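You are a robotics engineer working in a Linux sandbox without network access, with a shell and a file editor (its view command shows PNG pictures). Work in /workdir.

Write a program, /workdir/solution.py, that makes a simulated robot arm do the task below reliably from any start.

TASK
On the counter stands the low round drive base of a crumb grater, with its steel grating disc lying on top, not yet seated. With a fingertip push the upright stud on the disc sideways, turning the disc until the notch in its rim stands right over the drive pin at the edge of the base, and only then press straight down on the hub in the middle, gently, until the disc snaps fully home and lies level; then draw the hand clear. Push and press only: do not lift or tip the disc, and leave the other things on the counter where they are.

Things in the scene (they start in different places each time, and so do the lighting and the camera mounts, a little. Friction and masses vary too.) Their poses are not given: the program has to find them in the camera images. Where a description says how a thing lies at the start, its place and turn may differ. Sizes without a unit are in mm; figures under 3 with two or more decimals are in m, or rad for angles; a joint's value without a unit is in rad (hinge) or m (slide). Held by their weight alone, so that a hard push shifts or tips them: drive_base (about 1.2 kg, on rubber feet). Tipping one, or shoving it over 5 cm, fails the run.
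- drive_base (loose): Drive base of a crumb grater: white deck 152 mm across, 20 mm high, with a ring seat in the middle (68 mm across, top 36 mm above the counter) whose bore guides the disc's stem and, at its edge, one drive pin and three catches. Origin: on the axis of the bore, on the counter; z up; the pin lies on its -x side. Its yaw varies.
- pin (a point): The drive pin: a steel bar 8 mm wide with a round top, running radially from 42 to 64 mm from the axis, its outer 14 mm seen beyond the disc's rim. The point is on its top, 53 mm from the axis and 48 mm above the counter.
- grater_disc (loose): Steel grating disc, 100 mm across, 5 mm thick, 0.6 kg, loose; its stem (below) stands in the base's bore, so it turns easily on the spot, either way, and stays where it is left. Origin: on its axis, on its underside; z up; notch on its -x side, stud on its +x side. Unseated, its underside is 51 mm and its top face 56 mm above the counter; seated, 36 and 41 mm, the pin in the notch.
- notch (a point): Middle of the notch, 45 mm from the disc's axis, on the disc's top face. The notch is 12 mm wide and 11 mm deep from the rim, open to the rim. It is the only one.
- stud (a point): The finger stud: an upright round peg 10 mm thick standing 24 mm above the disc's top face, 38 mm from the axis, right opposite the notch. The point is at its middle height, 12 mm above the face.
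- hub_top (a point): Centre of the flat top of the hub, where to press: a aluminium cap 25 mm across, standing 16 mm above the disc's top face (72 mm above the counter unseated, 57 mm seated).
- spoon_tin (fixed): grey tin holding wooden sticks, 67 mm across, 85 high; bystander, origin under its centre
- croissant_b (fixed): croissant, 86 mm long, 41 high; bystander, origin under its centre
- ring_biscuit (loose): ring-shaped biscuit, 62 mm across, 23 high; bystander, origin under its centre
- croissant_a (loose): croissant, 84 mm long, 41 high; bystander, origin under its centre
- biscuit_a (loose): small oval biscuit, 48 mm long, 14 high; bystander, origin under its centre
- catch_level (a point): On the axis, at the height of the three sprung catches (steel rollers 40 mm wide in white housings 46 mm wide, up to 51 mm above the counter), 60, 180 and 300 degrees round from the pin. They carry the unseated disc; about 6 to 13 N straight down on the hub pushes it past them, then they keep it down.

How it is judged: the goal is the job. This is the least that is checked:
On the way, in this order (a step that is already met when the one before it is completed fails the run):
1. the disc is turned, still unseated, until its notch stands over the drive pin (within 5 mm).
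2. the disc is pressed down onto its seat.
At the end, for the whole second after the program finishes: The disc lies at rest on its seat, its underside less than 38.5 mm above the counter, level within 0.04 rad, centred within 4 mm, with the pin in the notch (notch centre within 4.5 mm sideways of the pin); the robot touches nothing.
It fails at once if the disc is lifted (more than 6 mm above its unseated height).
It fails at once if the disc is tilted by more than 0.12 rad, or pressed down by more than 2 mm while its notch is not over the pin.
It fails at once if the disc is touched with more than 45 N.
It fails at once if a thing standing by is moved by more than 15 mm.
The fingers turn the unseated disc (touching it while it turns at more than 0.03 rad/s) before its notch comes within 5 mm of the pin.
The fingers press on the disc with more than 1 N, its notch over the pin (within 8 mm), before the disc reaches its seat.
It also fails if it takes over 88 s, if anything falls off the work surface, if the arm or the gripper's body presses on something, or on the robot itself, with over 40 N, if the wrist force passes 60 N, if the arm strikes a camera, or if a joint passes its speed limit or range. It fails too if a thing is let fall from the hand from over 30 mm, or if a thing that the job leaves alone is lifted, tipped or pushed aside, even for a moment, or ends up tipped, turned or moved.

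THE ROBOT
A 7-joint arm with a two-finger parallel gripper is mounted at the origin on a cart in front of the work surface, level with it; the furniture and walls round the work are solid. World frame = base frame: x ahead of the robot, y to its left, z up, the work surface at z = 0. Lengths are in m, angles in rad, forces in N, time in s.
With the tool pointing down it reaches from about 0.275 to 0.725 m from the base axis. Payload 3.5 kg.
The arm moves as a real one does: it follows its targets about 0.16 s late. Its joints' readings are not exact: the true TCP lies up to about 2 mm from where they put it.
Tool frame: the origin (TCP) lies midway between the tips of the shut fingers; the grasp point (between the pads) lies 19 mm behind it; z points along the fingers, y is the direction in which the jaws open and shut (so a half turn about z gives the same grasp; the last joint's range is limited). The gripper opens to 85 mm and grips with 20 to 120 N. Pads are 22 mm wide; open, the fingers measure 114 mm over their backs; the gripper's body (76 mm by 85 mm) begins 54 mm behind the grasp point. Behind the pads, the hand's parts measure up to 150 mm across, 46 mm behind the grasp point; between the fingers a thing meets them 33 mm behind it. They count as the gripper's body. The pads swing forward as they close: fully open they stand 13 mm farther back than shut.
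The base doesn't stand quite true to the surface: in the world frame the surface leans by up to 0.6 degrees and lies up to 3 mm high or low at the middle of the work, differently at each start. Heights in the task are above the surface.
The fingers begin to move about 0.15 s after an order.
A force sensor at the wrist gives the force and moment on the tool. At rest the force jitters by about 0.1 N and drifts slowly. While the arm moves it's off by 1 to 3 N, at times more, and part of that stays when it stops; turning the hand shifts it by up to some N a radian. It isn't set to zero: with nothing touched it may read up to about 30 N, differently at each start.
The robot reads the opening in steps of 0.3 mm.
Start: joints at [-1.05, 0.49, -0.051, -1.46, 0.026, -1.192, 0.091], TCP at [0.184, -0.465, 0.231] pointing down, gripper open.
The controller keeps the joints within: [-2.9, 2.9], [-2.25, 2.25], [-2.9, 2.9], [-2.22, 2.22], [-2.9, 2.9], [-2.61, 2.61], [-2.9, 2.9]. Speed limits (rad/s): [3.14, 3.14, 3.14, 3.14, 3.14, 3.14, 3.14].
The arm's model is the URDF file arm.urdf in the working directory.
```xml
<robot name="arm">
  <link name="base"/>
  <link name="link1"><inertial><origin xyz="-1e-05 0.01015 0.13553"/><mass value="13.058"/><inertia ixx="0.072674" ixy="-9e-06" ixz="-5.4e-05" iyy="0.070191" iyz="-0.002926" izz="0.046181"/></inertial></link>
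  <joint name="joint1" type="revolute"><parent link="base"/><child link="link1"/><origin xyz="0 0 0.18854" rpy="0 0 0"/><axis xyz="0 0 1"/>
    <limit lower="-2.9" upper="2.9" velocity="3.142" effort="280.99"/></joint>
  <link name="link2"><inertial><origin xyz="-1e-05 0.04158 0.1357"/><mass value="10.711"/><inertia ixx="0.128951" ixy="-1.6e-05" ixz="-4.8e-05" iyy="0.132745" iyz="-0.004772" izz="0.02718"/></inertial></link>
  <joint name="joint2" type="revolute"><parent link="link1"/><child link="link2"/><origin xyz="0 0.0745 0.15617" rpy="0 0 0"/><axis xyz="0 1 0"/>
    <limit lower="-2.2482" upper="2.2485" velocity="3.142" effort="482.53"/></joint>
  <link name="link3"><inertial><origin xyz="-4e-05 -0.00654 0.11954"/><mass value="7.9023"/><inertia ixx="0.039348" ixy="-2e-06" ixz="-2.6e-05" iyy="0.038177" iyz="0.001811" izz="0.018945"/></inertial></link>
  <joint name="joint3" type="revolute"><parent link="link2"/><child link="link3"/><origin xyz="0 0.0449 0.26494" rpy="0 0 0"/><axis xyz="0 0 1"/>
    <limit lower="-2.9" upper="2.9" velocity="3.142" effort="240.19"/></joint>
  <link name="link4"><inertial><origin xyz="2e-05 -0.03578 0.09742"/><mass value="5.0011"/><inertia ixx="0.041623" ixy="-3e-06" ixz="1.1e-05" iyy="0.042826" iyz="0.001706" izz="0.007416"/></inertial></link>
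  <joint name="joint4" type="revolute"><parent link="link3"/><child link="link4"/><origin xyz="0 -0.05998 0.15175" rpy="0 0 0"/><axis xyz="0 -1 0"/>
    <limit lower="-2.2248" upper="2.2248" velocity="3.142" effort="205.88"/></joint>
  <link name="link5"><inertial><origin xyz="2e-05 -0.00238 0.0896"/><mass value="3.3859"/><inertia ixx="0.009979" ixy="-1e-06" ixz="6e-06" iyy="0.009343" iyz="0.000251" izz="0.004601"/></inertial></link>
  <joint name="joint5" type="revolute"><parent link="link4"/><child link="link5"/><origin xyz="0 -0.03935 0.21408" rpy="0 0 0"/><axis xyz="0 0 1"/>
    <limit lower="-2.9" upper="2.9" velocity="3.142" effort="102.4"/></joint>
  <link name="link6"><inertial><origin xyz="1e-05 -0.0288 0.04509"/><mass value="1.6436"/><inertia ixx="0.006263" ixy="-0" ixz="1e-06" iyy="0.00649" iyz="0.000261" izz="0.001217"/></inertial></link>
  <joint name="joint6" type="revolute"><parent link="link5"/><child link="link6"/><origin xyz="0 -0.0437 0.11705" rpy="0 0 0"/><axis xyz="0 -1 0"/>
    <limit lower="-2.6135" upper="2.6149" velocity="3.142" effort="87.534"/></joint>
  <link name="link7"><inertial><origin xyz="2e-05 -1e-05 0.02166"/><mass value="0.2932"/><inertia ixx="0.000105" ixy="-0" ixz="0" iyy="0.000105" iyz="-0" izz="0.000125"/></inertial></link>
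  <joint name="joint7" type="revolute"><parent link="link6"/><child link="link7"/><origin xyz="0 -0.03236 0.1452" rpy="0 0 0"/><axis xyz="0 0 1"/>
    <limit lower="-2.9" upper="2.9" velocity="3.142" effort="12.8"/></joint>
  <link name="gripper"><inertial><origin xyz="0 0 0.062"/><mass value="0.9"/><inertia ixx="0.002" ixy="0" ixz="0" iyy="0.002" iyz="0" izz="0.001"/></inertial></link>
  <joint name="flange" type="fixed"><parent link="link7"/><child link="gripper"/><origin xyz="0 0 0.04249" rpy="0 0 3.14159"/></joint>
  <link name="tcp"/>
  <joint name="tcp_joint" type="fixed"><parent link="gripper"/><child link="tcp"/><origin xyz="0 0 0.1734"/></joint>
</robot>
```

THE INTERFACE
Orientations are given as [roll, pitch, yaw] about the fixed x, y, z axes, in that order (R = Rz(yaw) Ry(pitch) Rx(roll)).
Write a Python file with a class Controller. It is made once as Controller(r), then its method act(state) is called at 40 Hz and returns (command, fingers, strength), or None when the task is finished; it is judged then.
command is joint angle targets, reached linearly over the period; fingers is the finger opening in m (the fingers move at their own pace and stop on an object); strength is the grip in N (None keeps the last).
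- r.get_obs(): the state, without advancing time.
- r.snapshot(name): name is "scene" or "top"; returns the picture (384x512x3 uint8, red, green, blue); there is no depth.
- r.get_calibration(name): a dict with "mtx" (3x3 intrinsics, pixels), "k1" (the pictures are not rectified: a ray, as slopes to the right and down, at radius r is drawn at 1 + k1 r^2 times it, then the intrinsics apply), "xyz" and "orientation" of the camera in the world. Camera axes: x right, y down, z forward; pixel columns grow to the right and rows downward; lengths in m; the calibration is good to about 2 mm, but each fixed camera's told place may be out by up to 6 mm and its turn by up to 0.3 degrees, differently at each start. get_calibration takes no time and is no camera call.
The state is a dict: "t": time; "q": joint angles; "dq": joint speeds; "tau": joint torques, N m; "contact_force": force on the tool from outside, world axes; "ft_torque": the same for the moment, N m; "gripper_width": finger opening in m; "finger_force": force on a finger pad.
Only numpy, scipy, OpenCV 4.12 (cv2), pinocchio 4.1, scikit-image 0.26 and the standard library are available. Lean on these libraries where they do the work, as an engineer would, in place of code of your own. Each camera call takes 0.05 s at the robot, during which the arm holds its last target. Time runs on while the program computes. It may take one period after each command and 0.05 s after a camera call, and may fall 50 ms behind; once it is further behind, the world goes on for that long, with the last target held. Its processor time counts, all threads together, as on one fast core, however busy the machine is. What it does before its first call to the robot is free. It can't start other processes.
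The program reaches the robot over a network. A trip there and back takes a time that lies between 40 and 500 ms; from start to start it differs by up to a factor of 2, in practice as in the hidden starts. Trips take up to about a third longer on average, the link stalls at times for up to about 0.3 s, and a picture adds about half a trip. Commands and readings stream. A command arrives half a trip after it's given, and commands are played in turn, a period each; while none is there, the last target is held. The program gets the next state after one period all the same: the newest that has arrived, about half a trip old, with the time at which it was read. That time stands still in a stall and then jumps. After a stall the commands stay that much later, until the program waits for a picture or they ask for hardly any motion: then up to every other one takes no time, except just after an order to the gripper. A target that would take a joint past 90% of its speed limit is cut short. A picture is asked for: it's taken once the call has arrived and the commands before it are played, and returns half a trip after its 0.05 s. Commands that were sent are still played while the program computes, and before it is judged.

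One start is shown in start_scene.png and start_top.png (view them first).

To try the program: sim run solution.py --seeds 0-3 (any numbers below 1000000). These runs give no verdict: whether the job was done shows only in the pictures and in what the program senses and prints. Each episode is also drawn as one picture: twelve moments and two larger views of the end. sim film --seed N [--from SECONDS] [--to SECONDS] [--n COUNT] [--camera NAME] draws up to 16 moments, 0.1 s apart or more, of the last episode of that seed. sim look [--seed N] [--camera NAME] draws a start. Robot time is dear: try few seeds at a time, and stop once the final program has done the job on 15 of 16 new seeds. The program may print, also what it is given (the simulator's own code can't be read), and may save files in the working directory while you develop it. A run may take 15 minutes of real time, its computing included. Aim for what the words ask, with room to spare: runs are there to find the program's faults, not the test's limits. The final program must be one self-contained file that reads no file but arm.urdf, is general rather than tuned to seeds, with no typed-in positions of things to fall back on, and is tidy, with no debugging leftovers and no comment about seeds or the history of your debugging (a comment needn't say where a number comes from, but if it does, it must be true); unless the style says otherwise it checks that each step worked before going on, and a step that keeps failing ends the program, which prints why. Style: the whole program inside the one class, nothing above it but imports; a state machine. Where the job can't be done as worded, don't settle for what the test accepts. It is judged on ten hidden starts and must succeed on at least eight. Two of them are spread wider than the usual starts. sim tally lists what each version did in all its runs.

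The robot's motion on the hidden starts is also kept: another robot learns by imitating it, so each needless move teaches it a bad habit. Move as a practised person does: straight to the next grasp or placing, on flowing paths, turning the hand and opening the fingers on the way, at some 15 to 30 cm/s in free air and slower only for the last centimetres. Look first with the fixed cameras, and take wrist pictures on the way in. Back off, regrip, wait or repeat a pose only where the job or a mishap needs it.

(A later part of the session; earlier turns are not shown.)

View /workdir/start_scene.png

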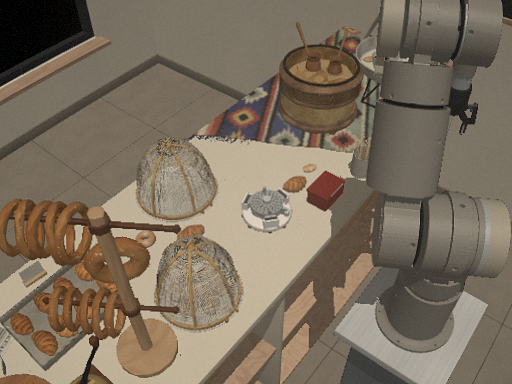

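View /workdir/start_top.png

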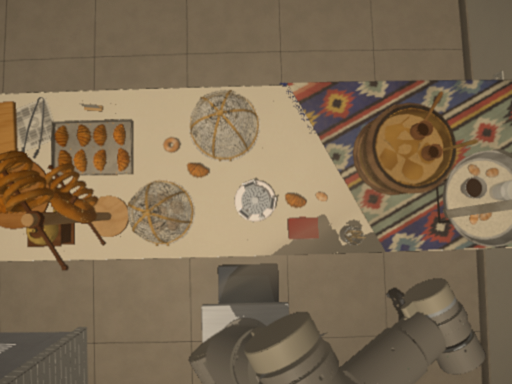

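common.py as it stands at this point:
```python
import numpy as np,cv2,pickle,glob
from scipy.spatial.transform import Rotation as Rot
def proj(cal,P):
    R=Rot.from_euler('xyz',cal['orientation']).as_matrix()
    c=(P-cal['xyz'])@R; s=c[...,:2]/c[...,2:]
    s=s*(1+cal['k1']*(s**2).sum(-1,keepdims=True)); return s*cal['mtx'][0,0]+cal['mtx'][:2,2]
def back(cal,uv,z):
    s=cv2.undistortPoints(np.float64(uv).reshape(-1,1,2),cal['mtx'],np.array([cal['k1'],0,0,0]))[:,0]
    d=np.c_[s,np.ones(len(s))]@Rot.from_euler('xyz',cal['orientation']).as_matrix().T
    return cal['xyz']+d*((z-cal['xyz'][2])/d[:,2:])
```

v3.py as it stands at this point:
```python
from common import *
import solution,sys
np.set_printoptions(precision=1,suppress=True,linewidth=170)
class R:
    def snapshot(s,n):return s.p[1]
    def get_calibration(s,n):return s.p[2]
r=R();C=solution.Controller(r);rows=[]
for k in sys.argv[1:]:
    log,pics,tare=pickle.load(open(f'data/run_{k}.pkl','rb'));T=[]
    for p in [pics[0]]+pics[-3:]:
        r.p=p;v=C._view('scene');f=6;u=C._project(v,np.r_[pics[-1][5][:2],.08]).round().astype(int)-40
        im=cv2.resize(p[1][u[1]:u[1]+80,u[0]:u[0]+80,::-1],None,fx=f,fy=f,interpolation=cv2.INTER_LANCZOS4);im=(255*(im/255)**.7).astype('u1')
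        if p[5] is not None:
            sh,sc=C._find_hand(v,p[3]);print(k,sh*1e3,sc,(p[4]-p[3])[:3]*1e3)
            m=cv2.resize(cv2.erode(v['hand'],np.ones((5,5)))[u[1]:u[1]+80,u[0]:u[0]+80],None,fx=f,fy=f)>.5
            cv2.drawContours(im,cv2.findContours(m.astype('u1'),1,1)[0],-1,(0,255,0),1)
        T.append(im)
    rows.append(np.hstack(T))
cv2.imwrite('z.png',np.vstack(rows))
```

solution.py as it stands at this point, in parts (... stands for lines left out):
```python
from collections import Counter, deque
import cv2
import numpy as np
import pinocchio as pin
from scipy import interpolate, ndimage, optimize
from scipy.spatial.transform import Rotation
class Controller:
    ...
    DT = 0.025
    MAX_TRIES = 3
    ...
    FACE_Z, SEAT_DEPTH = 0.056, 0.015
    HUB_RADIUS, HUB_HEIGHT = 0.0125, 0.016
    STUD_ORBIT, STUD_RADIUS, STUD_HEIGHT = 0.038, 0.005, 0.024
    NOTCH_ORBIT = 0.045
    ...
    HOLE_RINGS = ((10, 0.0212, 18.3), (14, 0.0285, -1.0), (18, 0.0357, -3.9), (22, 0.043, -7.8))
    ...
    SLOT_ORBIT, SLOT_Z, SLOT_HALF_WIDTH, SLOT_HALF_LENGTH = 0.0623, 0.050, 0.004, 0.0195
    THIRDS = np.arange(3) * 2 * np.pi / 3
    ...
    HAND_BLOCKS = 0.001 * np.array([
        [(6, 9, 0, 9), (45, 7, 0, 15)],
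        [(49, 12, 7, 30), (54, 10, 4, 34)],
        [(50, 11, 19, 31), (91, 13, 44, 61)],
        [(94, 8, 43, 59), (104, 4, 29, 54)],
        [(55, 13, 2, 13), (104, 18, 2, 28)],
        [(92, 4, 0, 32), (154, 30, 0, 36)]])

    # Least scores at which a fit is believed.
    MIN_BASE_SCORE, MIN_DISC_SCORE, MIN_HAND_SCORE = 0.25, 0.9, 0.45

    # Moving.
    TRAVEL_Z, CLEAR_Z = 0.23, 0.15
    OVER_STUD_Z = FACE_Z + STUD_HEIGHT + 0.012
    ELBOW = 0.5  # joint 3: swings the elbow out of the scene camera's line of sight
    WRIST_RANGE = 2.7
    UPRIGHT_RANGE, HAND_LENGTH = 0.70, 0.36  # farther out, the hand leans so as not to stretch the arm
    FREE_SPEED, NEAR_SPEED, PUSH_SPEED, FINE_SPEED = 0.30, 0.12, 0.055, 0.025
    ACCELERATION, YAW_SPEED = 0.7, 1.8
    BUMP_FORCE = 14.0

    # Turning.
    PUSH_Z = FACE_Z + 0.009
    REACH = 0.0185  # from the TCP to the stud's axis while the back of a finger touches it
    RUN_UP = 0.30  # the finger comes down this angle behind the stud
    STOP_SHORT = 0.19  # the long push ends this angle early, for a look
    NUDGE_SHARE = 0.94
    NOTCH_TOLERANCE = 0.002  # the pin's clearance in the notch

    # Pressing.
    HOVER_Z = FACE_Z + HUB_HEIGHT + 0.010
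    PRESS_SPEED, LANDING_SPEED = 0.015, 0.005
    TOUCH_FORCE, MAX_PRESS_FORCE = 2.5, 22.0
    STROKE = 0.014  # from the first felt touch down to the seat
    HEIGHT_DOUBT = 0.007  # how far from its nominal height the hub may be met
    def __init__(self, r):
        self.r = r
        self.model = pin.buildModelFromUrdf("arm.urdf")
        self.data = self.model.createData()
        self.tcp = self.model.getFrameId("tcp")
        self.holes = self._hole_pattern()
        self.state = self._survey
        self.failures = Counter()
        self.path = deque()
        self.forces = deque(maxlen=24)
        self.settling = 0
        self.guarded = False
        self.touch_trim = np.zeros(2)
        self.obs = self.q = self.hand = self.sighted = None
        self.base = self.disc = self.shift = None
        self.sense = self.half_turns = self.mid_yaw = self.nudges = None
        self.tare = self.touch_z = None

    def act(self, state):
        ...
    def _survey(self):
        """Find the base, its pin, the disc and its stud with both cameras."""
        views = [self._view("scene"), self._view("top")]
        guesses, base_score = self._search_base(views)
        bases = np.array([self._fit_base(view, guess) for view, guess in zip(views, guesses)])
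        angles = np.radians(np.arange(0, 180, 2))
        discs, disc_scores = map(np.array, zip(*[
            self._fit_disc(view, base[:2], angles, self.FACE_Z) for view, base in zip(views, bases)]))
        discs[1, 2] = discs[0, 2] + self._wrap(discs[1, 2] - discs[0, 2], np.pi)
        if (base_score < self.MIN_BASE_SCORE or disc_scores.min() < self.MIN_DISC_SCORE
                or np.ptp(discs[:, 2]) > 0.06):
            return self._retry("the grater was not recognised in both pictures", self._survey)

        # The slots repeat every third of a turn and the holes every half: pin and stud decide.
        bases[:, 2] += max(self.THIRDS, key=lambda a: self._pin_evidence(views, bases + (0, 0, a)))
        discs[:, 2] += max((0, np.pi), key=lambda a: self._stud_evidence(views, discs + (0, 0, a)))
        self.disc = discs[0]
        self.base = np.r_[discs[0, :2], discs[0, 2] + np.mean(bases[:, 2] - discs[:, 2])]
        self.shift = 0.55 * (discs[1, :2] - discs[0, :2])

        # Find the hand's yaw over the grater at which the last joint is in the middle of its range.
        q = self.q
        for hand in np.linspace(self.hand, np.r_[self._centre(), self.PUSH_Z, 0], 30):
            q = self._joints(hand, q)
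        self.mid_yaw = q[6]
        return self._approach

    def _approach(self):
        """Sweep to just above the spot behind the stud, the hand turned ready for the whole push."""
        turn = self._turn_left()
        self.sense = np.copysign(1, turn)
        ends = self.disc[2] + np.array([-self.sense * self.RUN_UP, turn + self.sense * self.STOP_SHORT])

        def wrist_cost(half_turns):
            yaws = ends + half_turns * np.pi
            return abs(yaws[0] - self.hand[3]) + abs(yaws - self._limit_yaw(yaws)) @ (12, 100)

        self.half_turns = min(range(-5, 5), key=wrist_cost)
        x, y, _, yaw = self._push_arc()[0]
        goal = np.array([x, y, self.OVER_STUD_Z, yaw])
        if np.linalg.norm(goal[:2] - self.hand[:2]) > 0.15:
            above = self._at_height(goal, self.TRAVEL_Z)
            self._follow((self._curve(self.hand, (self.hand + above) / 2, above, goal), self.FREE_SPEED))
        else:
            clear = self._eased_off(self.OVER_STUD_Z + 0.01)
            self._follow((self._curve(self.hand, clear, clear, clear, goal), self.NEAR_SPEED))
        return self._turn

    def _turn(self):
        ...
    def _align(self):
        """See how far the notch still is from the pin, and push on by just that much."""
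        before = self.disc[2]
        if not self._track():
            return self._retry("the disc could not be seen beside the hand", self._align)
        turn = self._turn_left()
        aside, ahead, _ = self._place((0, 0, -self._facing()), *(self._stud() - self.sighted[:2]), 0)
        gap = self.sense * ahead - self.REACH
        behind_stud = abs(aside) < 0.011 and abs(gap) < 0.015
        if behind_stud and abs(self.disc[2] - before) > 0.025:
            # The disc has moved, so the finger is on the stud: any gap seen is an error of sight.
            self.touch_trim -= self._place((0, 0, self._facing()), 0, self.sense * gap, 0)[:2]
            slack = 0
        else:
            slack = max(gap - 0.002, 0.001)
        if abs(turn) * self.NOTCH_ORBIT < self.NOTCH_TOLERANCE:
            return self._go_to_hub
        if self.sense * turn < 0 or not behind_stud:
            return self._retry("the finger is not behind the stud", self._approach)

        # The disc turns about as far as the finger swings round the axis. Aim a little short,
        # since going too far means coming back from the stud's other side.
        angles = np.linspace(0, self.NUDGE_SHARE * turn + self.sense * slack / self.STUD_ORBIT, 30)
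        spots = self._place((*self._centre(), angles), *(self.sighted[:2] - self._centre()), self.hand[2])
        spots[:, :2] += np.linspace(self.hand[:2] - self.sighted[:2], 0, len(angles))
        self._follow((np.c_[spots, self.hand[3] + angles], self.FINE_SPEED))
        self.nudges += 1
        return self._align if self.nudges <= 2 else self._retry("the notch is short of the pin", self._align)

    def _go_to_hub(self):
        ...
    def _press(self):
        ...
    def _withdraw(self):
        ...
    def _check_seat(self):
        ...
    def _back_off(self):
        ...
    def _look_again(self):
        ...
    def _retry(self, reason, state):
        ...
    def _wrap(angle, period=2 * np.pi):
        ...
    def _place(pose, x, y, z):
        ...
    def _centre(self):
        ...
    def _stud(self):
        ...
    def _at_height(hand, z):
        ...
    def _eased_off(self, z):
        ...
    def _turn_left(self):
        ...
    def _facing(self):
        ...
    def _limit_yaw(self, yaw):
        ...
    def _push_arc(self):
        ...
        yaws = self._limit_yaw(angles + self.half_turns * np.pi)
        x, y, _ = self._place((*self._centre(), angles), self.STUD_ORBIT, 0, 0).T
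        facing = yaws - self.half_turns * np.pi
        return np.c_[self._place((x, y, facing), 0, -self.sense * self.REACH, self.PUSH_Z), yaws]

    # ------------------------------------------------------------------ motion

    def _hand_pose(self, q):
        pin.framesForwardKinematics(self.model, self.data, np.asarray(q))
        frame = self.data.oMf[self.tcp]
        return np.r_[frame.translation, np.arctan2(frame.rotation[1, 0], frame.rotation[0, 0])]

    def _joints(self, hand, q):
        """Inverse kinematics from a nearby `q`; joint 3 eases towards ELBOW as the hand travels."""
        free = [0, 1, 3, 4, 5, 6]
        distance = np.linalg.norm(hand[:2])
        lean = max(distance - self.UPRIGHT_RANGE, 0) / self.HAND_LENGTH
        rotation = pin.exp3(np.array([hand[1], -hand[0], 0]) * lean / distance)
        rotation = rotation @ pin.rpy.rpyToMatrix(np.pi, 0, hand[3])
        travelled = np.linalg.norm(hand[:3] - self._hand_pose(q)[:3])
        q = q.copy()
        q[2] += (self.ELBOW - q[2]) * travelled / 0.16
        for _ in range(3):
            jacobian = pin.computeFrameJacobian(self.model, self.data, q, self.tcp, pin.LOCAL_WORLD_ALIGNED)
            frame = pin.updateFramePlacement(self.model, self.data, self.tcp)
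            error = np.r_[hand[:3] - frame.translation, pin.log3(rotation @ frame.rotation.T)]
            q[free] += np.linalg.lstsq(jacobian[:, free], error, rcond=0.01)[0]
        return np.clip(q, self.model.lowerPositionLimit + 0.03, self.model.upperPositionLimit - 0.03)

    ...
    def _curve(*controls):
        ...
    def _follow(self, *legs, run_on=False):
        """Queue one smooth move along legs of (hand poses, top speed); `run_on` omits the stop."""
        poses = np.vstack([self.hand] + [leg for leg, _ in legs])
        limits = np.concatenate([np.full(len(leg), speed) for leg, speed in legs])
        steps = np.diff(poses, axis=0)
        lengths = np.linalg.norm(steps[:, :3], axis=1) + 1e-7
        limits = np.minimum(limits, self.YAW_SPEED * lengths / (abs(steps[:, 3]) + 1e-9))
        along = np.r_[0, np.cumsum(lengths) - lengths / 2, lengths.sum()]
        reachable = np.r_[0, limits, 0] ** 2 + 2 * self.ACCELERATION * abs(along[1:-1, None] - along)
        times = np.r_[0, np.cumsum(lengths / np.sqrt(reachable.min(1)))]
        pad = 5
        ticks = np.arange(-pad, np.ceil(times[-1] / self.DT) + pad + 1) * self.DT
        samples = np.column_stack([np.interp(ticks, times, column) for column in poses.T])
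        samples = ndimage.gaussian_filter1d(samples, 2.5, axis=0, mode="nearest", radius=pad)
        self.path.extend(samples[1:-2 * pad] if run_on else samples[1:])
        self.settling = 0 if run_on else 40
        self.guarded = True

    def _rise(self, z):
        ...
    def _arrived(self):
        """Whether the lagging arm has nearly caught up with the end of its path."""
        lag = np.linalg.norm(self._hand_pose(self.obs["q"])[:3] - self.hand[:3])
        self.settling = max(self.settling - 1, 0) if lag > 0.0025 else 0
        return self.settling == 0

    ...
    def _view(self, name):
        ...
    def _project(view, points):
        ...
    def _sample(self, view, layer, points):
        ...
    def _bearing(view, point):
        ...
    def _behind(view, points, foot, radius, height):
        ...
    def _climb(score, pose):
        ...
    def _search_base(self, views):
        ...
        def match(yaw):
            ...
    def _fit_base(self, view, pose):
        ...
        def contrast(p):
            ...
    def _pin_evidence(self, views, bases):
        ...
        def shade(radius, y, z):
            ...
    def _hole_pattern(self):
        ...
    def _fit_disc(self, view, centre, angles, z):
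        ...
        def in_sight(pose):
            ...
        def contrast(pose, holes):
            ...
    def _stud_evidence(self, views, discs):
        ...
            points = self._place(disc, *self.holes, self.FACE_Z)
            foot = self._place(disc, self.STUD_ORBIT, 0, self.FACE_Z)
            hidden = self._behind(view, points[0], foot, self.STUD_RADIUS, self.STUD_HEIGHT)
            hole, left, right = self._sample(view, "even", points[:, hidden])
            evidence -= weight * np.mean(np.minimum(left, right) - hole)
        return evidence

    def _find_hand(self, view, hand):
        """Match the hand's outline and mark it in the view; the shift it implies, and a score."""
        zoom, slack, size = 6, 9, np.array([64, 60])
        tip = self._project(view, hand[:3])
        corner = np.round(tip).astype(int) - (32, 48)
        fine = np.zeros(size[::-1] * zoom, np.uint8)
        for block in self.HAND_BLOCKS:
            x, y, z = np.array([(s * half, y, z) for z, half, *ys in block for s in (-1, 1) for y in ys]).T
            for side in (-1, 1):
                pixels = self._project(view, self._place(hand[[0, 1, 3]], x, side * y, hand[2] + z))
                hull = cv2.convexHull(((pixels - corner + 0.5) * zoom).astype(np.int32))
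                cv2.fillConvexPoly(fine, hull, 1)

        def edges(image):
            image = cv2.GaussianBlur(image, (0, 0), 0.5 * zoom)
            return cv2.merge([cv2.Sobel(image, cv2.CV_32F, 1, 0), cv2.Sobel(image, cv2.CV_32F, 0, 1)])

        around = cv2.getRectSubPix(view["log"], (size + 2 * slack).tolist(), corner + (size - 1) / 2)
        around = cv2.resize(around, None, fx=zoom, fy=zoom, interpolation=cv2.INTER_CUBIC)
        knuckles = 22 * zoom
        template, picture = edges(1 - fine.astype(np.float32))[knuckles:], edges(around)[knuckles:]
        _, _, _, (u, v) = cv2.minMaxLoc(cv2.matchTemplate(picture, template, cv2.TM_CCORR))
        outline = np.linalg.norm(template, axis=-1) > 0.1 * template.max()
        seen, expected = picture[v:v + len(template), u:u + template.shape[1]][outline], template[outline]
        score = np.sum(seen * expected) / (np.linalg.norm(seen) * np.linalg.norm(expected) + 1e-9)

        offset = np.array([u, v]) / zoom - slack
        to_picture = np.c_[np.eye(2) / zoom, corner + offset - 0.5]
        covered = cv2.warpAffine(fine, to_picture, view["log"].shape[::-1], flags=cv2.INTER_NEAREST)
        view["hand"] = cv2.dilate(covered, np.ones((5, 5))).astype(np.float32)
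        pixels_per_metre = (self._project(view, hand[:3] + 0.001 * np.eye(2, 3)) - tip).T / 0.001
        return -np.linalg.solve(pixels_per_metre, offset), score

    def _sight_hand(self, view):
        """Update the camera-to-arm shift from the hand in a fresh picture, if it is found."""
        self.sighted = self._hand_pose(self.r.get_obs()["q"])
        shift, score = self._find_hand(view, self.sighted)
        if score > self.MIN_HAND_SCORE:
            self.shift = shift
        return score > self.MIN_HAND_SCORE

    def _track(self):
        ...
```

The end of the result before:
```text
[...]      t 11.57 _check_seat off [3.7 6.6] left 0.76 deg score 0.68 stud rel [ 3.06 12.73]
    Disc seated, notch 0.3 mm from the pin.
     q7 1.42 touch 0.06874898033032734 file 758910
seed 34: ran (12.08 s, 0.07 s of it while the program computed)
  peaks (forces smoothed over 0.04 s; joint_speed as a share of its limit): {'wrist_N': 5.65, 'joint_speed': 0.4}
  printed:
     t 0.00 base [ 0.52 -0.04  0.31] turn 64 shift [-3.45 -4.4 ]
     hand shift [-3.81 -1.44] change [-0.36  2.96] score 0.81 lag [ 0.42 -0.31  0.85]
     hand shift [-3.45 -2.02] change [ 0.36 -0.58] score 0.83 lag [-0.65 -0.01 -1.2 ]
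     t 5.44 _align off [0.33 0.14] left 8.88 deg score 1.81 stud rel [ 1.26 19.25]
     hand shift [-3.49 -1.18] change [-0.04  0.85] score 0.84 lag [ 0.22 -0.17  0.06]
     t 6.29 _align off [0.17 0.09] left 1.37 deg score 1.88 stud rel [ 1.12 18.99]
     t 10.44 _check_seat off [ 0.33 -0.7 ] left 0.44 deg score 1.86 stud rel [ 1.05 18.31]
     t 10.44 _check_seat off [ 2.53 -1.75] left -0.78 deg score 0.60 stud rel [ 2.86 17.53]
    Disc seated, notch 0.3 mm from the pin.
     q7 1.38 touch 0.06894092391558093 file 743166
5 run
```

```bash
cd /workdir; sed -i 's/\[pics\[0\]\]+pics\[-3:\]/pics[-4:]/' v3.py; python3 v3.py 776149 767314 >/dev/null; cat > ik.py <<'E'
import solution,numpy as np
np.set_printoptions(precision=2,suppress=True,linewidth=170)
rng=np.random.default_rng(0);W=[]
for i in range(400):
    C=solution.Controller(None);C.q=np.array([-1.05,.49,-.051,-1.46,.026,-1.192,.091]);C.hand=C._hand_pose(C.q)
    r,a=rng.uniform(.38,.73),rng.uniform(-.4,.25);c=r*np.array([np.cos(a),np.sin(a)]);C.shift=np.zeros(2)
    C.base=np.r_[c,rng.uniform(-1.6,1.6)%6.2832];C.disc=np.r_[c,(C.base[2]+rng.uniform(.4,5.9))%6.2832]
    if hasattr(C,'_choose_posture'):C._choose_posture(np.array([-.07,.75,1.14]))
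    else:
        q=C.q
        for h in np.linspace(C.hand,np.r_[c,.065,0],30):q=C._joints(h,q)
        C.mid_yaw=q[6]
    Q=[C.q];err=[];C._view=lambda n:0;C._sight_hand=lambda v:True;cl=[]
    for st in(C._approach,C._turn):
        st()
        while C.path:C.hand=C.path.popleft();Q.append(C._joints(C.hand,Q[-1]));err.append(np.linalg.norm((C._hand_pose(Q[-1])-C.hand)[:3]))
        E=C.data.oMi[3].act(np.array([0,.09,.15175]));h=C.hand[:3]+[0,0,.06];d=np.array([-.07,.75,1.14])-h;cl.append(np.linalg.norm(np.cross(E-h,d))/np.linalg.norm(d))
    y=C.disc[2]+C.half_turns*np.pi
    Q=np.array(Q);W.append(np.r_[abs(np.diff(Q,axis=0)).max()*40,abs(Q[:,6]).max(),max(err)*1e3,abs(y-C._limit_yaw(y)),len(Q)/40,abs(Q[:,3]).max(),-min(cl),r,a,C.mid_yaw-a,C._turn_left(),np.argmax(err)])
W=np.array(W);print('speed,q7,err,facing,T,q4,clear,r,a,mid,turn')
for k in(0,1,2,3,6):print(k,W[np.argsort(-W[:,k])[:4]])
print((W[:,2]>1).sum(),np.sort(W[W[:,2]>1,7]))
E
python3 ik.py
```

View /workdir/z.png

```text
speed,q7,err,facing,T,q4,clear,r,a,mid,turn
0 [[  2.01   2.7    0.     0.     4.7    2.06  -0.22   0.5   -0.4    0.45   2.54  56.  ]
 [  1.78   2.5    0.     0.     5.33   1.61  -0.17   0.63  -0.39   0.37   3.06 176.  ]
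 [  1.77   2.39   0.     0.     3.65   1.81  -0.21   0.56  -0.38   0.42   1.02 132.  ]
 [  1.76   2.69   0.     0.01   4.53   2.19  -0.22   0.46  -0.29   0.48   2.16 106.  ]]
1 [[  1.44   2.87  35.     0.58   6.25   2.19  -0.24   0.44   0.23   0.5   -3.05 187.  ]
 [  1.45   2.87 107.66   0.     5.83   2.19  -0.22   0.41  -0.17   0.51  -2.75 155.  ]
 [  1.45   2.87  88.17   0.17   6.08   2.19  -0.22   0.42  -0.21   0.5   -3.13 165.  ]
 [  1.44   2.87   0.     0.38   5.58   2.17  -0.22   0.47  -0.38   0.47  -2.66  62.  ]]
2 [[  1.46   2.44 162.34   0.     5.38   2.19  -0.22   0.38  -0.28   0.54  -2.48 132.  ]
 [  1.46   2.59 157.81   0.     5.92   2.19  -0.24   0.38   0.14   0.54  -2.8  147.  ]
 [  1.46   2.31 156.56   0.     4.45   2.19  -0.22   0.39  -0.31   0.53  -2.23 133.  ]
 [  1.46   1.57 156.1    0.     4.45   2.19  -0.23   0.39  -0.03   0.54   1.67 122.  ]]
3 [[  1.57   2.79   0.     0.78   5.7    1.68  -0.15   0.69  -0.22   0.31   3.09  68.  ]
 [  1.44   2.87  35.     0.58   6.25   2.19  -0.24   0.44   0.23   0.5   -3.05 187.  ]
 [  1.4    2.78   0.     0.55   6.33   1.91  -0.2    0.69   0.22   0.3    3.05 213.  ]
 [  1.44   2.87   0.     0.38   5.58   2.17  -0.22   0.47  -0.38   0.47  -2.66  62.  ]]
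6 [[ 1.41  2.05  0.    0.    5.6   1.52 -0.13  0.72 -0.35  0.3  -3.01 75.  ]
 [ 1.38  1.11  0.    0.    3.83  1.52 -0.13  0.71 -0.38  0.29 -0.55 76.  ]
 [ 1.24  1.06  0.    0.    4.42  1.54 -0.13  0.69 -0.34  0.31  1.54 74.  ]
 [ 1.24  0.88  0.    0.    4.15  1.57 -0.14  0.67 -0.29  0.33  0.99 82.  ]]
58 [0.38 0.38 0.38 0.38 0.38 0.38 0.38 0.38 0.39 0.39 0.39 0.39 0.39 0.39 0.39 0.39 0.39 0.39 0.39 0.39 0.39 0.4  0.4  0.4  0.4  0.41 0.41 0.41 0.41 0.41 0.41 0.41 0.41
 0.41 0.41 0.41 0.42 0.42 0.42 0.42 0.42 0.42 0.42 0.42 0.42 0.42 0.42 0.43 0.43 0.43 0.43 0.43 0.44 0.44 0.44 0.45 0.45 0.46]
```

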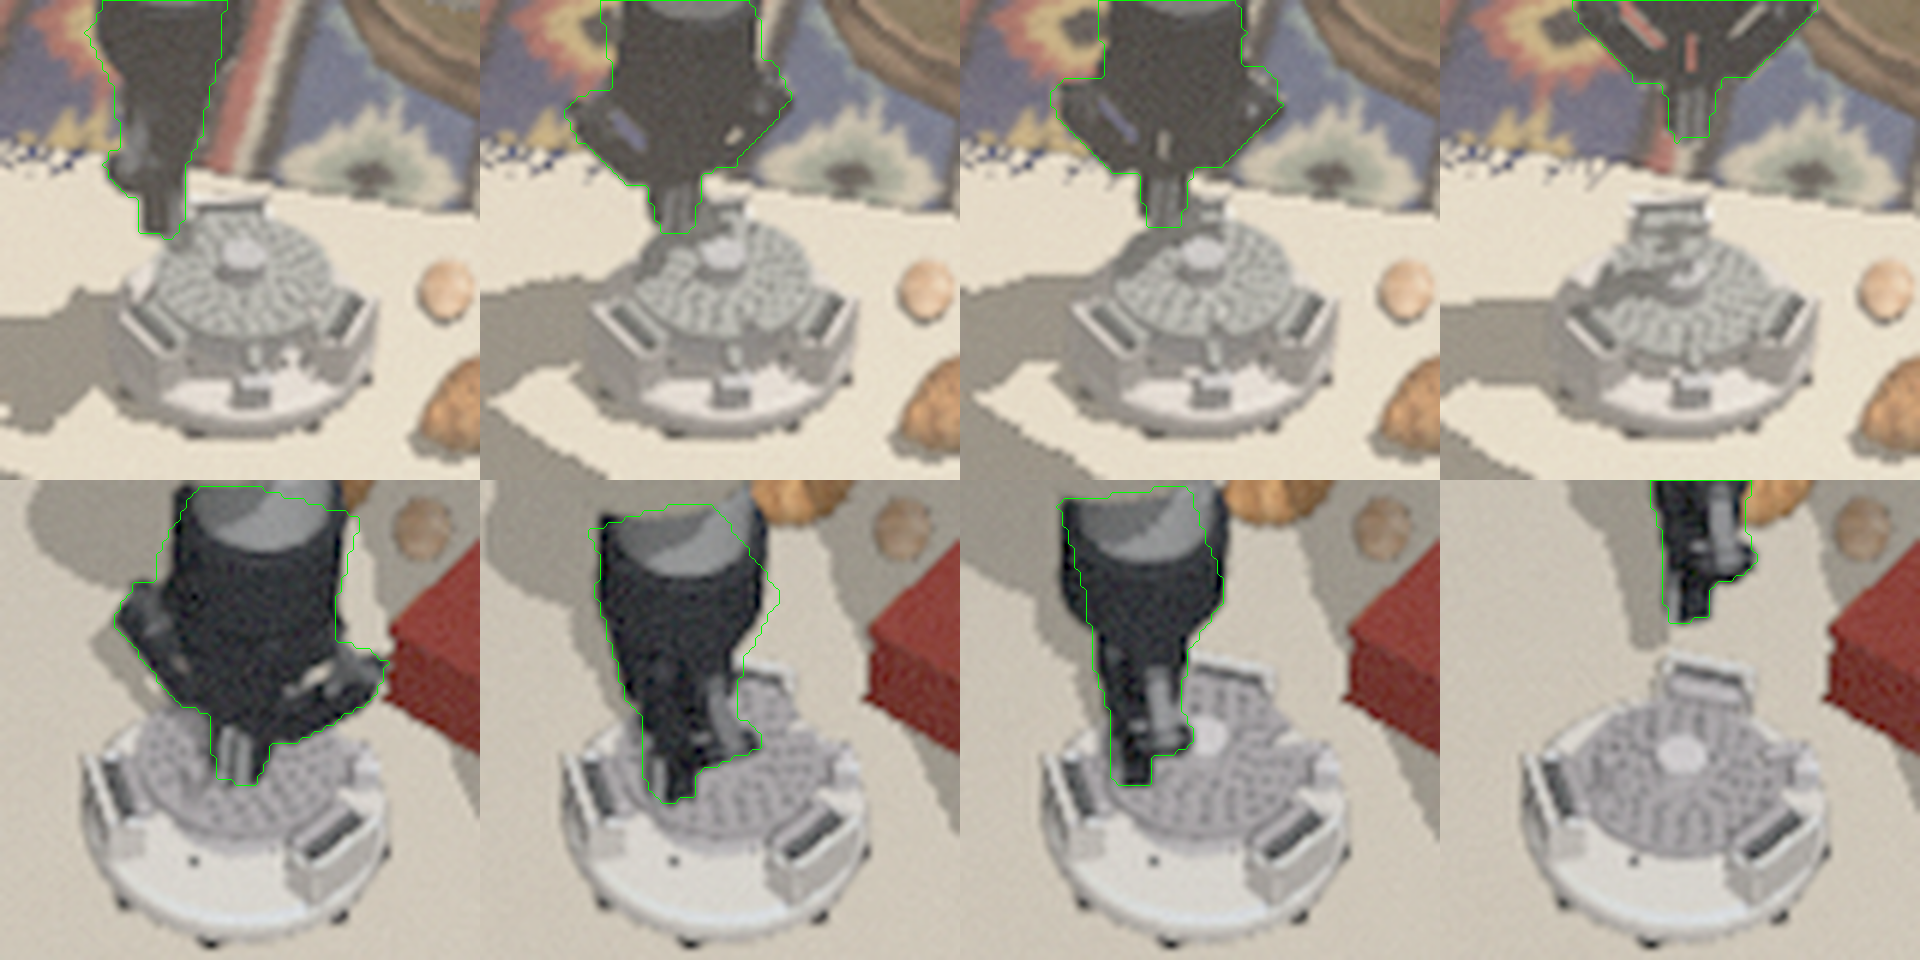

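```bash
cd /workdir; cat edh.py - > ed4.py <<'E'
between("    ELBOW = 0.5","    FREE_SPEED",'''    WRIST_RANGE = 2.68
    UPRIGHT_RANGE = (0.39, 0.71)  # nearer or farther, the hand leans to keep the elbow in range
    HAND_LENGTH = 0.36
''')
between("\n        # Find the hand's yaw over","        return self._approach\n","        self._choose_posture()\n")
rep("    def _joints(",'''    def _choose_posture(self):
        """Set the elbow's swing, and find the hand's yaw at which the last joint is centred."""
        # The farther the arm reaches, the more its elbow must swing out of the scene camera's sight.
        self.elbow = np.interp(np.linalg.norm(self._centre()), (0.44, 0.68), (0, 0.6))
        q = self.q
        for hand in np.linspace(self.hand, np.r_[self._centre(), self.PUSH_Z, 0], 30):
            q = self._joints(hand, q)
        self.mid_yaw = q[6]

    def _joints(''')
rep("towards ELBOW","towards `elbow`");rep("self.ELBOW","self.elbow")
rep("        self.sense = self.half_turns = self.mid_yaw = self.nudges","        self.elbow = self.mid_yaw = None\n        self.sense = self.half_turns = self.nudges")
rep("max(distance - self.UPRIGHT_RANGE, 0)","(distance - np.clip(distance, *self.UPRIGHT_RANGE))")
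rep("np.array([-self.sense * self.RUN_UP, turn + self.sense * self.STOP_SHORT])","np.array([0, turn])")
rep("abs(yaws - self._limit_yaw(yaws)) @ (12, 100)","50 * abs(yaws - self._limit_yaw(yaws)).sum()")
rep("self.hand[3] + angles]","self._limit_yaw(self.hand[3] + angles)]")
rep("    NUDGE_SHARE = 0.94\n","");rep("self.NUDGE_SHARE * turn","turn")
rep(""" round the axis. Aim a little short,
        # since going too far means coming back from the stud's other side."""," round the axis.")
rep('''    def _hand_pose(self, q):
        pin.framesForwardKinematics(self.model, self.data, np.asarray(q))
        frame = self.data.oMf[self.tcp]
''','''    def _tool_frame(self, q):
        pin.framesForwardKinematics(self.model, self.data, np.asarray(q))
        return self.data.oMf[self.tcp].copy()

    def _hand_pose(self, q):
        frame = self._tool_frame(q)
''')
rep("_find_hand(self, view, hand)","_find_hand(self, view, tool)");rep("tip = self._project(view, hand[:3])","tip = self._project(view, tool.translation)")
rep("hand[:3] + 0.001 * np.eye","tool.translation + 0.001 * np.eye")
rep("x, y, z = np.array([(s * half, y, z) for z, half, *ys in block for s in (-1, 1) for y in ys]).T","points = np.array([(s * half, y, -z) for z, half, *ys in block for s in (-1, 1) for y in ys])")
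rep("self._place(hand[[0, 1, 3]], x, side * y, hand[2] + z))","tool.translation + (points * (1, side, 1)) @ tool.rotation.T)")
rep('''        self.sighted = self._hand_pose(self.r.get_obs()["q"])
        shift, score = self._find_hand(view, self.sighted)''','''        q = self.r.get_obs()["q"]
        self.sighted = self._hand_pose(q)
        shift, score = self._find_hand(view, self._tool_frame(q))''')
rep("0.25, 0.9, 0.45","0.25, 0.8, 0.45")
open('solution.py','w').write(s)
E
python3 ed4.py; sed -i 's/_choose_posture(np.array(\[-.07,.75,1.14\]))/_choose_posture()/' ik.py; python3 ik.py; sed -i "s/(h-s.hand)/(s.sighted-s.hand)/" dbg_tail.py
```

```text
speed,q7,err,facing,T,q4,clear,r,a,mid,turn
0 [[ 2.11  2.68  0.    0.    4.05  1.98 -0.17  0.46 -0.38  0.16  1.63 93.  ]
 [ 2.09  2.67  0.    0.    4.75  1.9  -0.17  0.5  -0.4   0.22  2.54 88.  ]
 [ 1.97  2.66  0.    0.    4.33  2.05 -0.17  0.39 -0.28  0.14  1.86 36.  ]
 [ 1.93  2.68  0.    0.    4.58  1.98 -0.16  0.46 -0.29  0.16  2.16 13.  ]]
1 [[  1.52   2.75   0.     0.42   5.78   1.73  -0.17   0.68  -0.17   0.37   3.11 101.  ]
 [  1.45   2.75   0.     0.17   5.6    2.05  -0.15   0.41  -0.17   0.14  -2.75 147.  ]
 [  1.45   2.75   0.     0.     5.3    2.05  -0.15   0.42  -0.21   0.13  -3.13 204.  ]
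 [  1.42   2.75   0.     0.25   5.83   1.92  -0.15   0.49  -0.16   0.21  -3.   198.  ]]
2 [[  1.59   1.     0.     0.     4.88   1.69  -0.19   0.72  -0.03   0.33   1.28  98.  ]
 [  1.66   1.91   0.     0.     4.95   1.83  -0.21   0.72   0.23   0.33  -0.83 114.  ]
 [  1.44   1.14   0.     0.     3.83   1.54  -0.15   0.71  -0.38   0.32  -0.55  78.  ]
 [  1.33   0.73   0.     0.     4.12   1.62  -0.17   0.71  -0.19   0.33   0.59  89.  ]]
3 [[  1.52   2.75   0.     0.42   5.78   1.73  -0.17   0.68  -0.17   0.37   3.11 101.  ]
 [  1.42   2.75   0.     0.25   5.83   1.92  -0.15   0.49  -0.16   0.21  -3.   198.  ]
 [  1.45   2.75   0.     0.17   5.6    2.05  -0.15   0.41  -0.17   0.14  -2.75 147.  ]
 [  1.4    2.73   0.     0.08   5.72   1.8   -0.2    0.62   0.02   0.36  -2.54 215.  ]]
6 [[  1.34   1.64   0.     0.     4.35   1.94  -0.14   0.44  -0.09   0.13   1.65 150.  ]
 [  1.18   0.61   0.     0.     3.52   1.81  -0.14   0.42  -0.16   0.13  -0.42  70.  ]
 [  1.24   1.11   0.     0.     4.7    1.83  -0.14   0.44  -0.02   0.13   1.94 150.  ]
 [  1.37   1.88   0.     0.     5.28   2.05  -0.14   0.42   0.     0.13  -2.52 184.  ]]
0 []
```

```bash
cd /workdir; cat edh.py - > ed5.py <<'E'
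rep("        self.settling = max(self.settling - 1, 0) if lag > 0.0025 else 0\n","""        caught_up = lag < 0.0025 and self.SETTLE_TICKS[1] - self.settling >= self.SETTLE_TICKS[0]
        self.settling = 0 if caught_up else max(self.settling - 1, 0)
""")
rep("0 if run_on else 40","0 if run_on else self.SETTLE_TICKS[1]")
rep("    BUMP_FORCE =","    SETTLE_TICKS = (5, 40)  # least and most periods to wait for the arm after a move\n    BUMP_FORCE =")
open('solution.py','w').write(s)
E
python3 ed5.py; cat > t6.py <<'E'
from common import *
import solution
L=pickle.load(open('looks.pkl','rb'));M=[]
class R:
    def snapshot(s,n):return L[s.s][n][0]
    def get_calibration(s,n):return L[s.s][n][1]
for s in L:
    r=R();r.s=s;C=solution.Controller(r);C.q=np.array([-1.05,.49,-.051,-1.46,.026,-1.192,.091]);C.hand=C._hand_pose(C.q);p=[];t=[]
    f,g=C._pin_evidence,C._stud_evidence
    C._pin_evidence=lambda *a:(p.append(f(*a)),p[-1])[1];C._stud_evidence=lambda *a:(t.append(g(*a)),t[-1])[1]
    assert C._survey().__name__=='_approach';M.append((np.diff(sorted(p))[1],abs(t[0]-t[1]),abs(C._wrap(C.base[2]))))
print(np.min(M,0),np.mean(M,0),np.max(M,0))
E
python3 t6.py; cat solution.py dbg_tail.py > dbg.py
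cat dbg.py - > fault.py <<'E'
B2=Controller
class Controller(B2):
    STOP_SHORT=-0.15; STROKE=-0.006
    def _align(s):
        s.STOP_SHORT=.19; return super()._align()
    def _withdraw(s):
        s.STROKE=.014; return super()._withdraw()
E
sim run fault.py --seeds 6-7 | grep -v "hand shift"; sed -n 1,260p solution.py
```

```text
[2.27322653 0.91700488 0.00410677] [8.00943366 3.0153902  0.50582756] [14.49648015  5.08654785  0.99626985]
seed 6: ran (18.94 s, 0.08 s of it while the program computed)
  peaks (forces smoothed over 0.04 s; joint_speed as a share of its limit): {'wrist_N': 7.27, 'joint_speed': 0.43}
  printed:
     t 0.00 base [ 0.53 -0.03  6.03] turn -130 shift [-4.7  -0.56]
     t 6.94 _align off [ 0.16 -0.52] left -11.17 deg score 2.08 stud rel [ 1.64 21.37]
    Trying again: the finger is not behind the stud.
     t 6.94 base [ 0.53 -0.03  6.03] turn 11 shift [-6.86 -3.42]
     t 9.96 _align off [ 0.25 -0.32] left 12.06 deg score 1.93 stud rel [ 1.06 19.35]
     t 10.99 _align off [ 0.18 -0.07] left -0.03 deg score 1.89 stud rel [-0.44 18.78]
     t 13.49 _check_seat off [-1.36 -3.78] left 0.19 deg score 0.94 stud rel [-1.2  14.41]
     t 13.49 _check_seat off [0.18 0.27] left -0.01 deg score 2.28 stud rel [-0.51 18.82]
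    Trying again: the disc did not snap home.
     t 17.27 _check_seat off [ 0.23 -0.51] left 0.38 deg score 2.10 stud rel [-0.31 17.81]
     t 17.27 _check_seat off [1.14 2.84] left 0.25 deg score 1.04 stud rel [-0.1  21.36]
    Disc seated, notch 0.3 mm from the pin.
     q7 2.11 touch 0.07407742127072622 file 776677
seed 7: ran (18.61 s, 0.07 s of it while the program computed)
  peaks (forces smoothed over 0.04 s; joint_speed as a share of its limit): {'wrist_N': 5.77, 'joint_speed': 0.44}
  printed:
     t 0.00 base [ 0.58 -0.03  5.73] turn 87 shift [ 5.02 -1.95]
     t 6.11 _align off [0.08 0.32] left -6.88 deg score 1.55 stud rel [ 4.03 17.08]
    Trying again: the finger is not behind the stud.
     t 6.11 base [ 0.58 -0.03  5.73] turn -7 shift [ 8.89 -6.83]
     t 8.89 _align off [0.38 0.19] left 7.32 deg score 1.61 stud rel [ 1.68 21.5 ]
     t 9.76 _align off [ 0.5  -0.48] left 4.27 deg score 1.31 stud rel [ 2.17 18.52]
     t 10.50 _align off [ 0.24 -0.38] left 0.71 deg score 1.40 stud rel [ 1.76 18.11]
     t 13.15 _check_seat off [ 3.02 -1.7 ] left -0.22 deg score 0.66 stud rel [ 4.83 18.66]
     t 13.15 _check_seat off [ 0.31 -0.5 ] left 0.04 deg score 1.36 stud rel [ 1.9  19.01]
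    Trying again: the disc did not snap home.
     t 17.02 _check_seat off [ 0.62 -0.6 ] left -0.61 deg score 1.22 stud rel [ 2.23 19.34]
     t 17.02 _check_seat off [-1.22  0.93] left 0.61 deg score 0.52 stud rel [-0.18 18.3 ]
    Disc seated, notch 0.5 mm from the pin.
     q7 2.62 touch 0.07287177493824717 file 748280
seed 6 drawn, picture: /workdir/pics/film_24_6.png
seed 7 drawn, picture: /workdir/pics/film_24_7.png
2 run
from collections import Counter, deque

import cv2
import numpy as np
import pinocchio as pin
from scipy import interpolate, ndimage, optimize
from scipy.spatial.transform import Rotation


class Controller:
    """Turns the grating disc by its stud until the notch is over the pin, then presses it home.

    States: survey -> approach -> turn -> align -> go_to_hub -> press -> withdraw -> check_seat.
    A state may queue a path; the next state runs when the arm has come to the end of it.

    Base and disc poses are (x, y, yaw) as the scene camera sees them; adding `shift` (from
    seeing the hand) and `touch_trim` (from touching the stud) takes them to the arm's frame.
    Hand poses are (x, y, z, yaw), the fingers shut and pointing down.
    """

    DT = 0.025
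    MAX_TRIES = 3

    # The grater.
    FACE_Z, SEAT_DEPTH = 0.056, 0.015
    HUB_RADIUS, HUB_HEIGHT = 0.0125, 0.016
    STUD_ORBIT, STUD_RADIUS, STUD_HEIGHT = 0.038, 0.005, 0.024
    NOTCH_ORBIT = 0.045
    # Rings of grating holes, measured in pictures: count, radius, degrees from the stud.
    HOLE_RINGS = ((10, 0.0212, 18.3), (14, 0.0285, -1.0), (18, 0.0357, -3.9), (22, 0.043, -7.8))
    # The dark slot in the top of each catch housing.
    SLOT_ORBIT, SLOT_Z, SLOT_HALF_WIDTH, SLOT_HALF_LENGTH = 0.0623, 0.050, 0.004, 0.0195
    THIRDS = np.arange(3) * 2 * np.pi / 3

    # One half of the shut hand as convex blocks, each spanned by two rectangles given in mm as
    # height above the tips, half width along tool x, and extent along tool y.
    HAND_BLOCKS = 0.001 * np.array([
        [(6, 9, 0, 9), (45, 7, 0, 15)],
        [(49, 12, 7, 30), (54, 10, 4, 34)],
        [(50, 11, 19, 31), (91, 13, 44, 61)],
        [(94, 8, 43, 59), (104, 4, 29, 54)],
        [(55, 13, 2, 13), (104, 18, 2, 28)],
        [(92, 4, 0, 32), (154, 30, 0, 36)]])

    # Least scores at which a fit is believed.
    MIN_BASE_SCORE, MIN_DISC_SCORE, MIN_HAND_SCORE = 0.25, 0.8, 0.45

    # Moving.
    TRAVEL_Z, CLEAR_Z = 0.23, 0.15
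    OVER_STUD_Z = FACE_Z + STUD_HEIGHT + 0.012
    WRIST_RANGE = 2.68
    UPRIGHT_RANGE = (0.39, 0.71)  # nearer or farther, the hand leans to keep the elbow in range
    HAND_LENGTH = 0.36
    FREE_SPEED, NEAR_SPEED, PUSH_SPEED, FINE_SPEED = 0.30, 0.12, 0.055, 0.025
    ACCELERATION, YAW_SPEED = 0.7, 1.8
    SETTLE_TICKS = (5, 40)  # least and most periods to wait for the arm after a move
    BUMP_FORCE = 14.0

    # Turning.
    PUSH_Z = FACE_Z + 0.009
    REACH = 0.0185  # from the TCP to the stud's axis while the back of a finger touches it
    RUN_UP = 0.30  # the finger comes down this angle behind the stud
    STOP_SHORT = 0.19  # the long push ends this angle early, for a look
    NOTCH_TOLERANCE = 0.002  # the pin's clearance in the notch

    # Pressing.
    HOVER_Z = FACE_Z + HUB_HEIGHT + 0.010
    PRESS_SPEED, LANDING_SPEED = 0.015, 0.005
    TOUCH_FORCE, MAX_PRESS_FORCE = 2.5, 22.0
    STROKE = 0.014  # from the first felt touch down to the seat
    HEIGHT_DOUBT = 0.007  # how far from its nominal height the hub may be met

    def __init__(self, r):
        self.r = r
        self.model = pin.buildModelFromUrdf("arm.urdf")
        self.data = self.model.createData()
        self.tcp = self.model.getFrameId("tcp")
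        self.holes = self._hole_pattern()
        self.state = self._survey
        self.failures = Counter()
        self.path = deque()
        self.forces = deque(maxlen=24)
        self.settling = 0
        self.guarded = False
        self.touch_trim = np.zeros(2)
        self.obs = self.q = self.hand = self.sighted = None
        self.base = self.disc = self.shift = None
        self.elbow = self.mid_yaw = None
        self.sense = self.half_turns = self.nudges = None
        self.tare = self.touch_z = None

    def act(self, state):
        self.obs = state
        self.forces.append(state["contact_force"])
        if self.q is None:
            self.q = np.array(state["q"])
            self.hand = self._hand_pose(self.q)
        if self.guarded and np.linalg.norm(self.forces[-1] - np.median(self.forces, 0)) > self.BUMP_FORCE:
            self._back_off()
        while self.state and not self.path and self._arrived():
            self.state = self.state()
        if self.path:
            self.hand = self.path.popleft()
            self.q = self._joints(self.hand, self.q)
        elif not self.state:
            return None
        return self.q, 0.0, 40.0

    # ------------------------------------------------------------------ states

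    def _survey(self):
        """Find the base, its pin, the disc and its stud with both cameras."""
        views = [self._view("scene"), self._view("top")]
        guesses, base_score = self._search_base(views)
        bases = np.array([self._fit_base(view, guess) for view, guess in zip(views, guesses)])
        angles = np.radians(np.arange(0, 180, 2))
        discs, disc_scores = map(np.array, zip(*[
            self._fit_disc(view, base[:2], angles, self.FACE_Z) for view, base in zip(views, bases)]))
        discs[1, 2] = discs[0, 2] + self._wrap(discs[1, 2] - discs[0, 2], np.pi)
        if (base_score < self.MIN_BASE_SCORE or disc_scores.min() < self.MIN_DISC_SCORE
                or np.ptp(discs[:, 2]) > 0.06):
            return self._retry("the grater was not recognised in both pictures", self._survey)

        # The slots repeat every third of a turn and the holes every half: pin and stud decide.
        bases[:, 2] += max(self.THIRDS, key=lambda a: self._pin_evidence(views, bases + (0, 0, a)))
        discs[:, 2] += max((0, np.pi), key=lambda a: self._stud_evidence(views, discs + (0, 0, a)))
        self.disc = discs[0]
        self.base = np.r_[discs[0, :2], discs[0, 2] + np.mean(bases[:, 2] - discs[:, 2])]
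        self.shift = 0.55 * (discs[1, :2] - discs[0, :2])
        self._choose_posture()
        return self._approach

    def _approach(self):
        """Sweep to just above the spot behind the stud, the hand turned ready for the whole push."""
        turn = self._turn_left()
        self.sense = np.copysign(1, turn)
        ends = self.disc[2] + np.array([0, turn])

        def wrist_cost(half_turns):
            yaws = ends + half_turns * np.pi
            return abs(yaws[0] - self.hand[3]) + 50 * abs(yaws - self._limit_yaw(yaws)).sum()

        self.half_turns = min(range(-5, 5), key=wrist_cost)
        x, y, _, yaw = self._push_arc()[0]
        goal = np.array([x, y, self.OVER_STUD_Z, yaw])
        if np.linalg.norm(goal[:2] - self.hand[:2]) > 0.15:
            above = self._at_height(goal, self.TRAVEL_Z)
            self._follow((self._curve(self.hand, (self.hand + above) / 2, above, goal), self.FREE_SPEED))
        else:
            clear = self._eased_off(self.OVER_STUD_Z + 0.01)
            self._follow((self._curve(self.hand, clear, clear, clear, goal), self.NEAR_SPEED))
        return self._turn

    def _turn(self):
        """See where the hand really is, dip behind the stud and push it most of the way round."""
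        if not self._sight_hand(self._view("scene")):
            return self._retry("the hand could not be seen", self._turn)
        arc = self._push_arc()
        dip = self._curve(self.hand, self._at_height(arc[0], self.hand[2] - 0.005), arc[0])
        self._follow((dip, self.NEAR_SPEED), (arc, self.PUSH_SPEED))
        self.nudges = 0
        return self._align

    def _align(self):
        """See how far the notch still is from the pin, and push on by just that much."""
        before = self.disc[2]
        if not self._track():
            return self._retry("the disc could not be seen beside the hand", self._align)
        turn = self._turn_left()
        aside, ahead, _ = self._place((0, 0, -self._facing()), *(self._stud() - self.sighted[:2]), 0)
        gap = self.sense * ahead - self.REACH
        behind_stud = abs(aside) < 0.011 and abs(gap) < 0.015
        if behind_stud and abs(self.disc[2] - before) > 0.025:
            # The disc has moved, so the finger is on the stud: any gap seen is an error of sight.
            self.touch_trim -= self._place((0, 0, self._facing()), 0, self.sense * gap, 0)[:2]
            slack = 0
        else:
            slack = max(gap - 0.002, 0.001)
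        if abs(turn) * self.NOTCH_ORBIT < self.NOTCH_TOLERANCE:
            return self._go_to_hub
        if self.sense * turn < 0 or not behind_stud:
            return self._retry("the finger is not behind the stud", self._approach)

        # The disc turns about as far as the finger swings round the axis.
        angles = np.linspace(0, turn + self.sense * slack / self.STUD_ORBIT, 30)
        spots = self._place((*self._centre(), angles), *(self.sighted[:2] - self._centre()), self.hand[2])
        spots[:, :2] += np.linspace(self.hand[:2] - self.sighted[:2], 0, len(angles))
        self._follow((np.c_[spots, self._limit_yaw(self.hand[3] + angles)], self.FINE_SPEED))
        self.nudges += 1
        return self._align if self.nudges <= 2 else self._retry("the notch is short of the pin", self._align)

    def _go_to_hub(self):
        """Ease off the stud, arch over to the hub and start down."""
        heights = self.OVER_STUD_Z, self.HOVER_Z, self.HOVER_Z - 0.003
        above, hover, low = [np.r_[self._centre(), z, self.hand[3]] for z in heights]
        arch = [self._eased_off(self.OVER_STUD_Z)] * 2 if self.hand[2] < self.OVER_STUD_Z else []
        self._follow((self._curve(self.hand, *arch, above, above, hover), self.NEAR_SPEED),
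                     (self._curve(hover, low), self.PRESS_SPEED), run_on=True)
        self.tare = np.median(self.forces, 0)[2]
        self.touch_z = None
        return self._press

    def _press(self):
        """One step straight down: onto the hub, past the catches, and softly onto the seat."""
        self.guarded = False
        hub_z = self.FACE_Z + self.HUB_HEIGHT
        hand = self._hand_pose(self.obs["q"])
        upward = np.array(self.forces)[:, 2]
        force = np.median(upward[-3:]) - self.tare
        touching = force > self.TOUCH_FORCE
        if hand[2] > hub_z + self.HEIGHT_DOUBT or np.linalg.norm(hand[:2] - self.hand[:2]) > 0.01:
            self.tare, touching = np.median(upward[-12:]), False
        elif touching and self.touch_z is None and hand[2] > hub_z - self.HEIGHT_DOUBT:
            self.touch_z = hand[2]

        seat_z = (hub_z if self.touch_z is None else self.touch_z) - self.STROKE
        home = touching and (self.touch_z is None or hand[2] < seat_z + 0.004)
        if home or force > self.MAX_PRESS_FORCE or self.hand[2] < seat_z:
            return self._withdraw
        speed = np.interp(self.hand[2] - seat_z, (0, 0.003), (self.LANDING_SPEED, self.PRESS_SPEED))
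        self.path.append(self.hand - (0, 0, speed * self.DT, 0))
        return self._press

    def _withdraw(self):
        self._rise(self.CLEAR_Z)
        return self._check_seat

    def _check_seat(self):
        """A seated disc shows its holes centred on the base at the lower of the two heights."""
        view = self._view("scene")
        angles = self.base[2] + np.radians(np.arange(-8, 9, 2))
        fits = [self._fit_disc(view, self.base[:2], angles, self.FACE_Z - depth)
                for depth in (self.SEAT_DEPTH, 0)]
        (seated, seated_score), (unseated, unseated_score) = fits
        on_axis = [np.linalg.norm(pose[:2] - self.base[:2]) < 0.004 for pose, _ in fits]
        if on_axis[0] and seated_score > max(unseated_score, self.MIN_DISC_SCORE):
            self.disc = seated
            print(f"Disc seated, notch {1000 * abs(self._turn_left()) * self.NOTCH_ORBIT:.1f} mm from the pin.")
            return None
        if on_axis[1] and unseated_score > self.MIN_DISC_SCORE:
            self.disc = unseated
            aligned = abs(self._turn_left()) * self.NOTCH_ORBIT < self.NOTCH_TOLERANCE
            return self._retry("the disc did not snap home", self._go_to_hub if aligned else self._approach)
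        return self._retry("the disc is not seen to lie on its seat", self._check_seat)

    def _back_off(self):
        """Break off a move that met resistance; lift the hand and look again."""
        self.path.clear()
        self._rise(max(self.hand[2], self.OVER_STUD_Z) + 0.02)
        self.state = self._look_again

    def _look_again(self):
        self._track()
        return self._retry("the hand bumped into something", self._approach)

    def _retry(self, reason, state):
        """Go on to `state`, unless this failure has come up too often: then leave and stop."""
        self.failures[reason] += 1
        if self.failures[reason] <= self.MAX_TRIES:
            print(f"Trying again: {reason}.")
```

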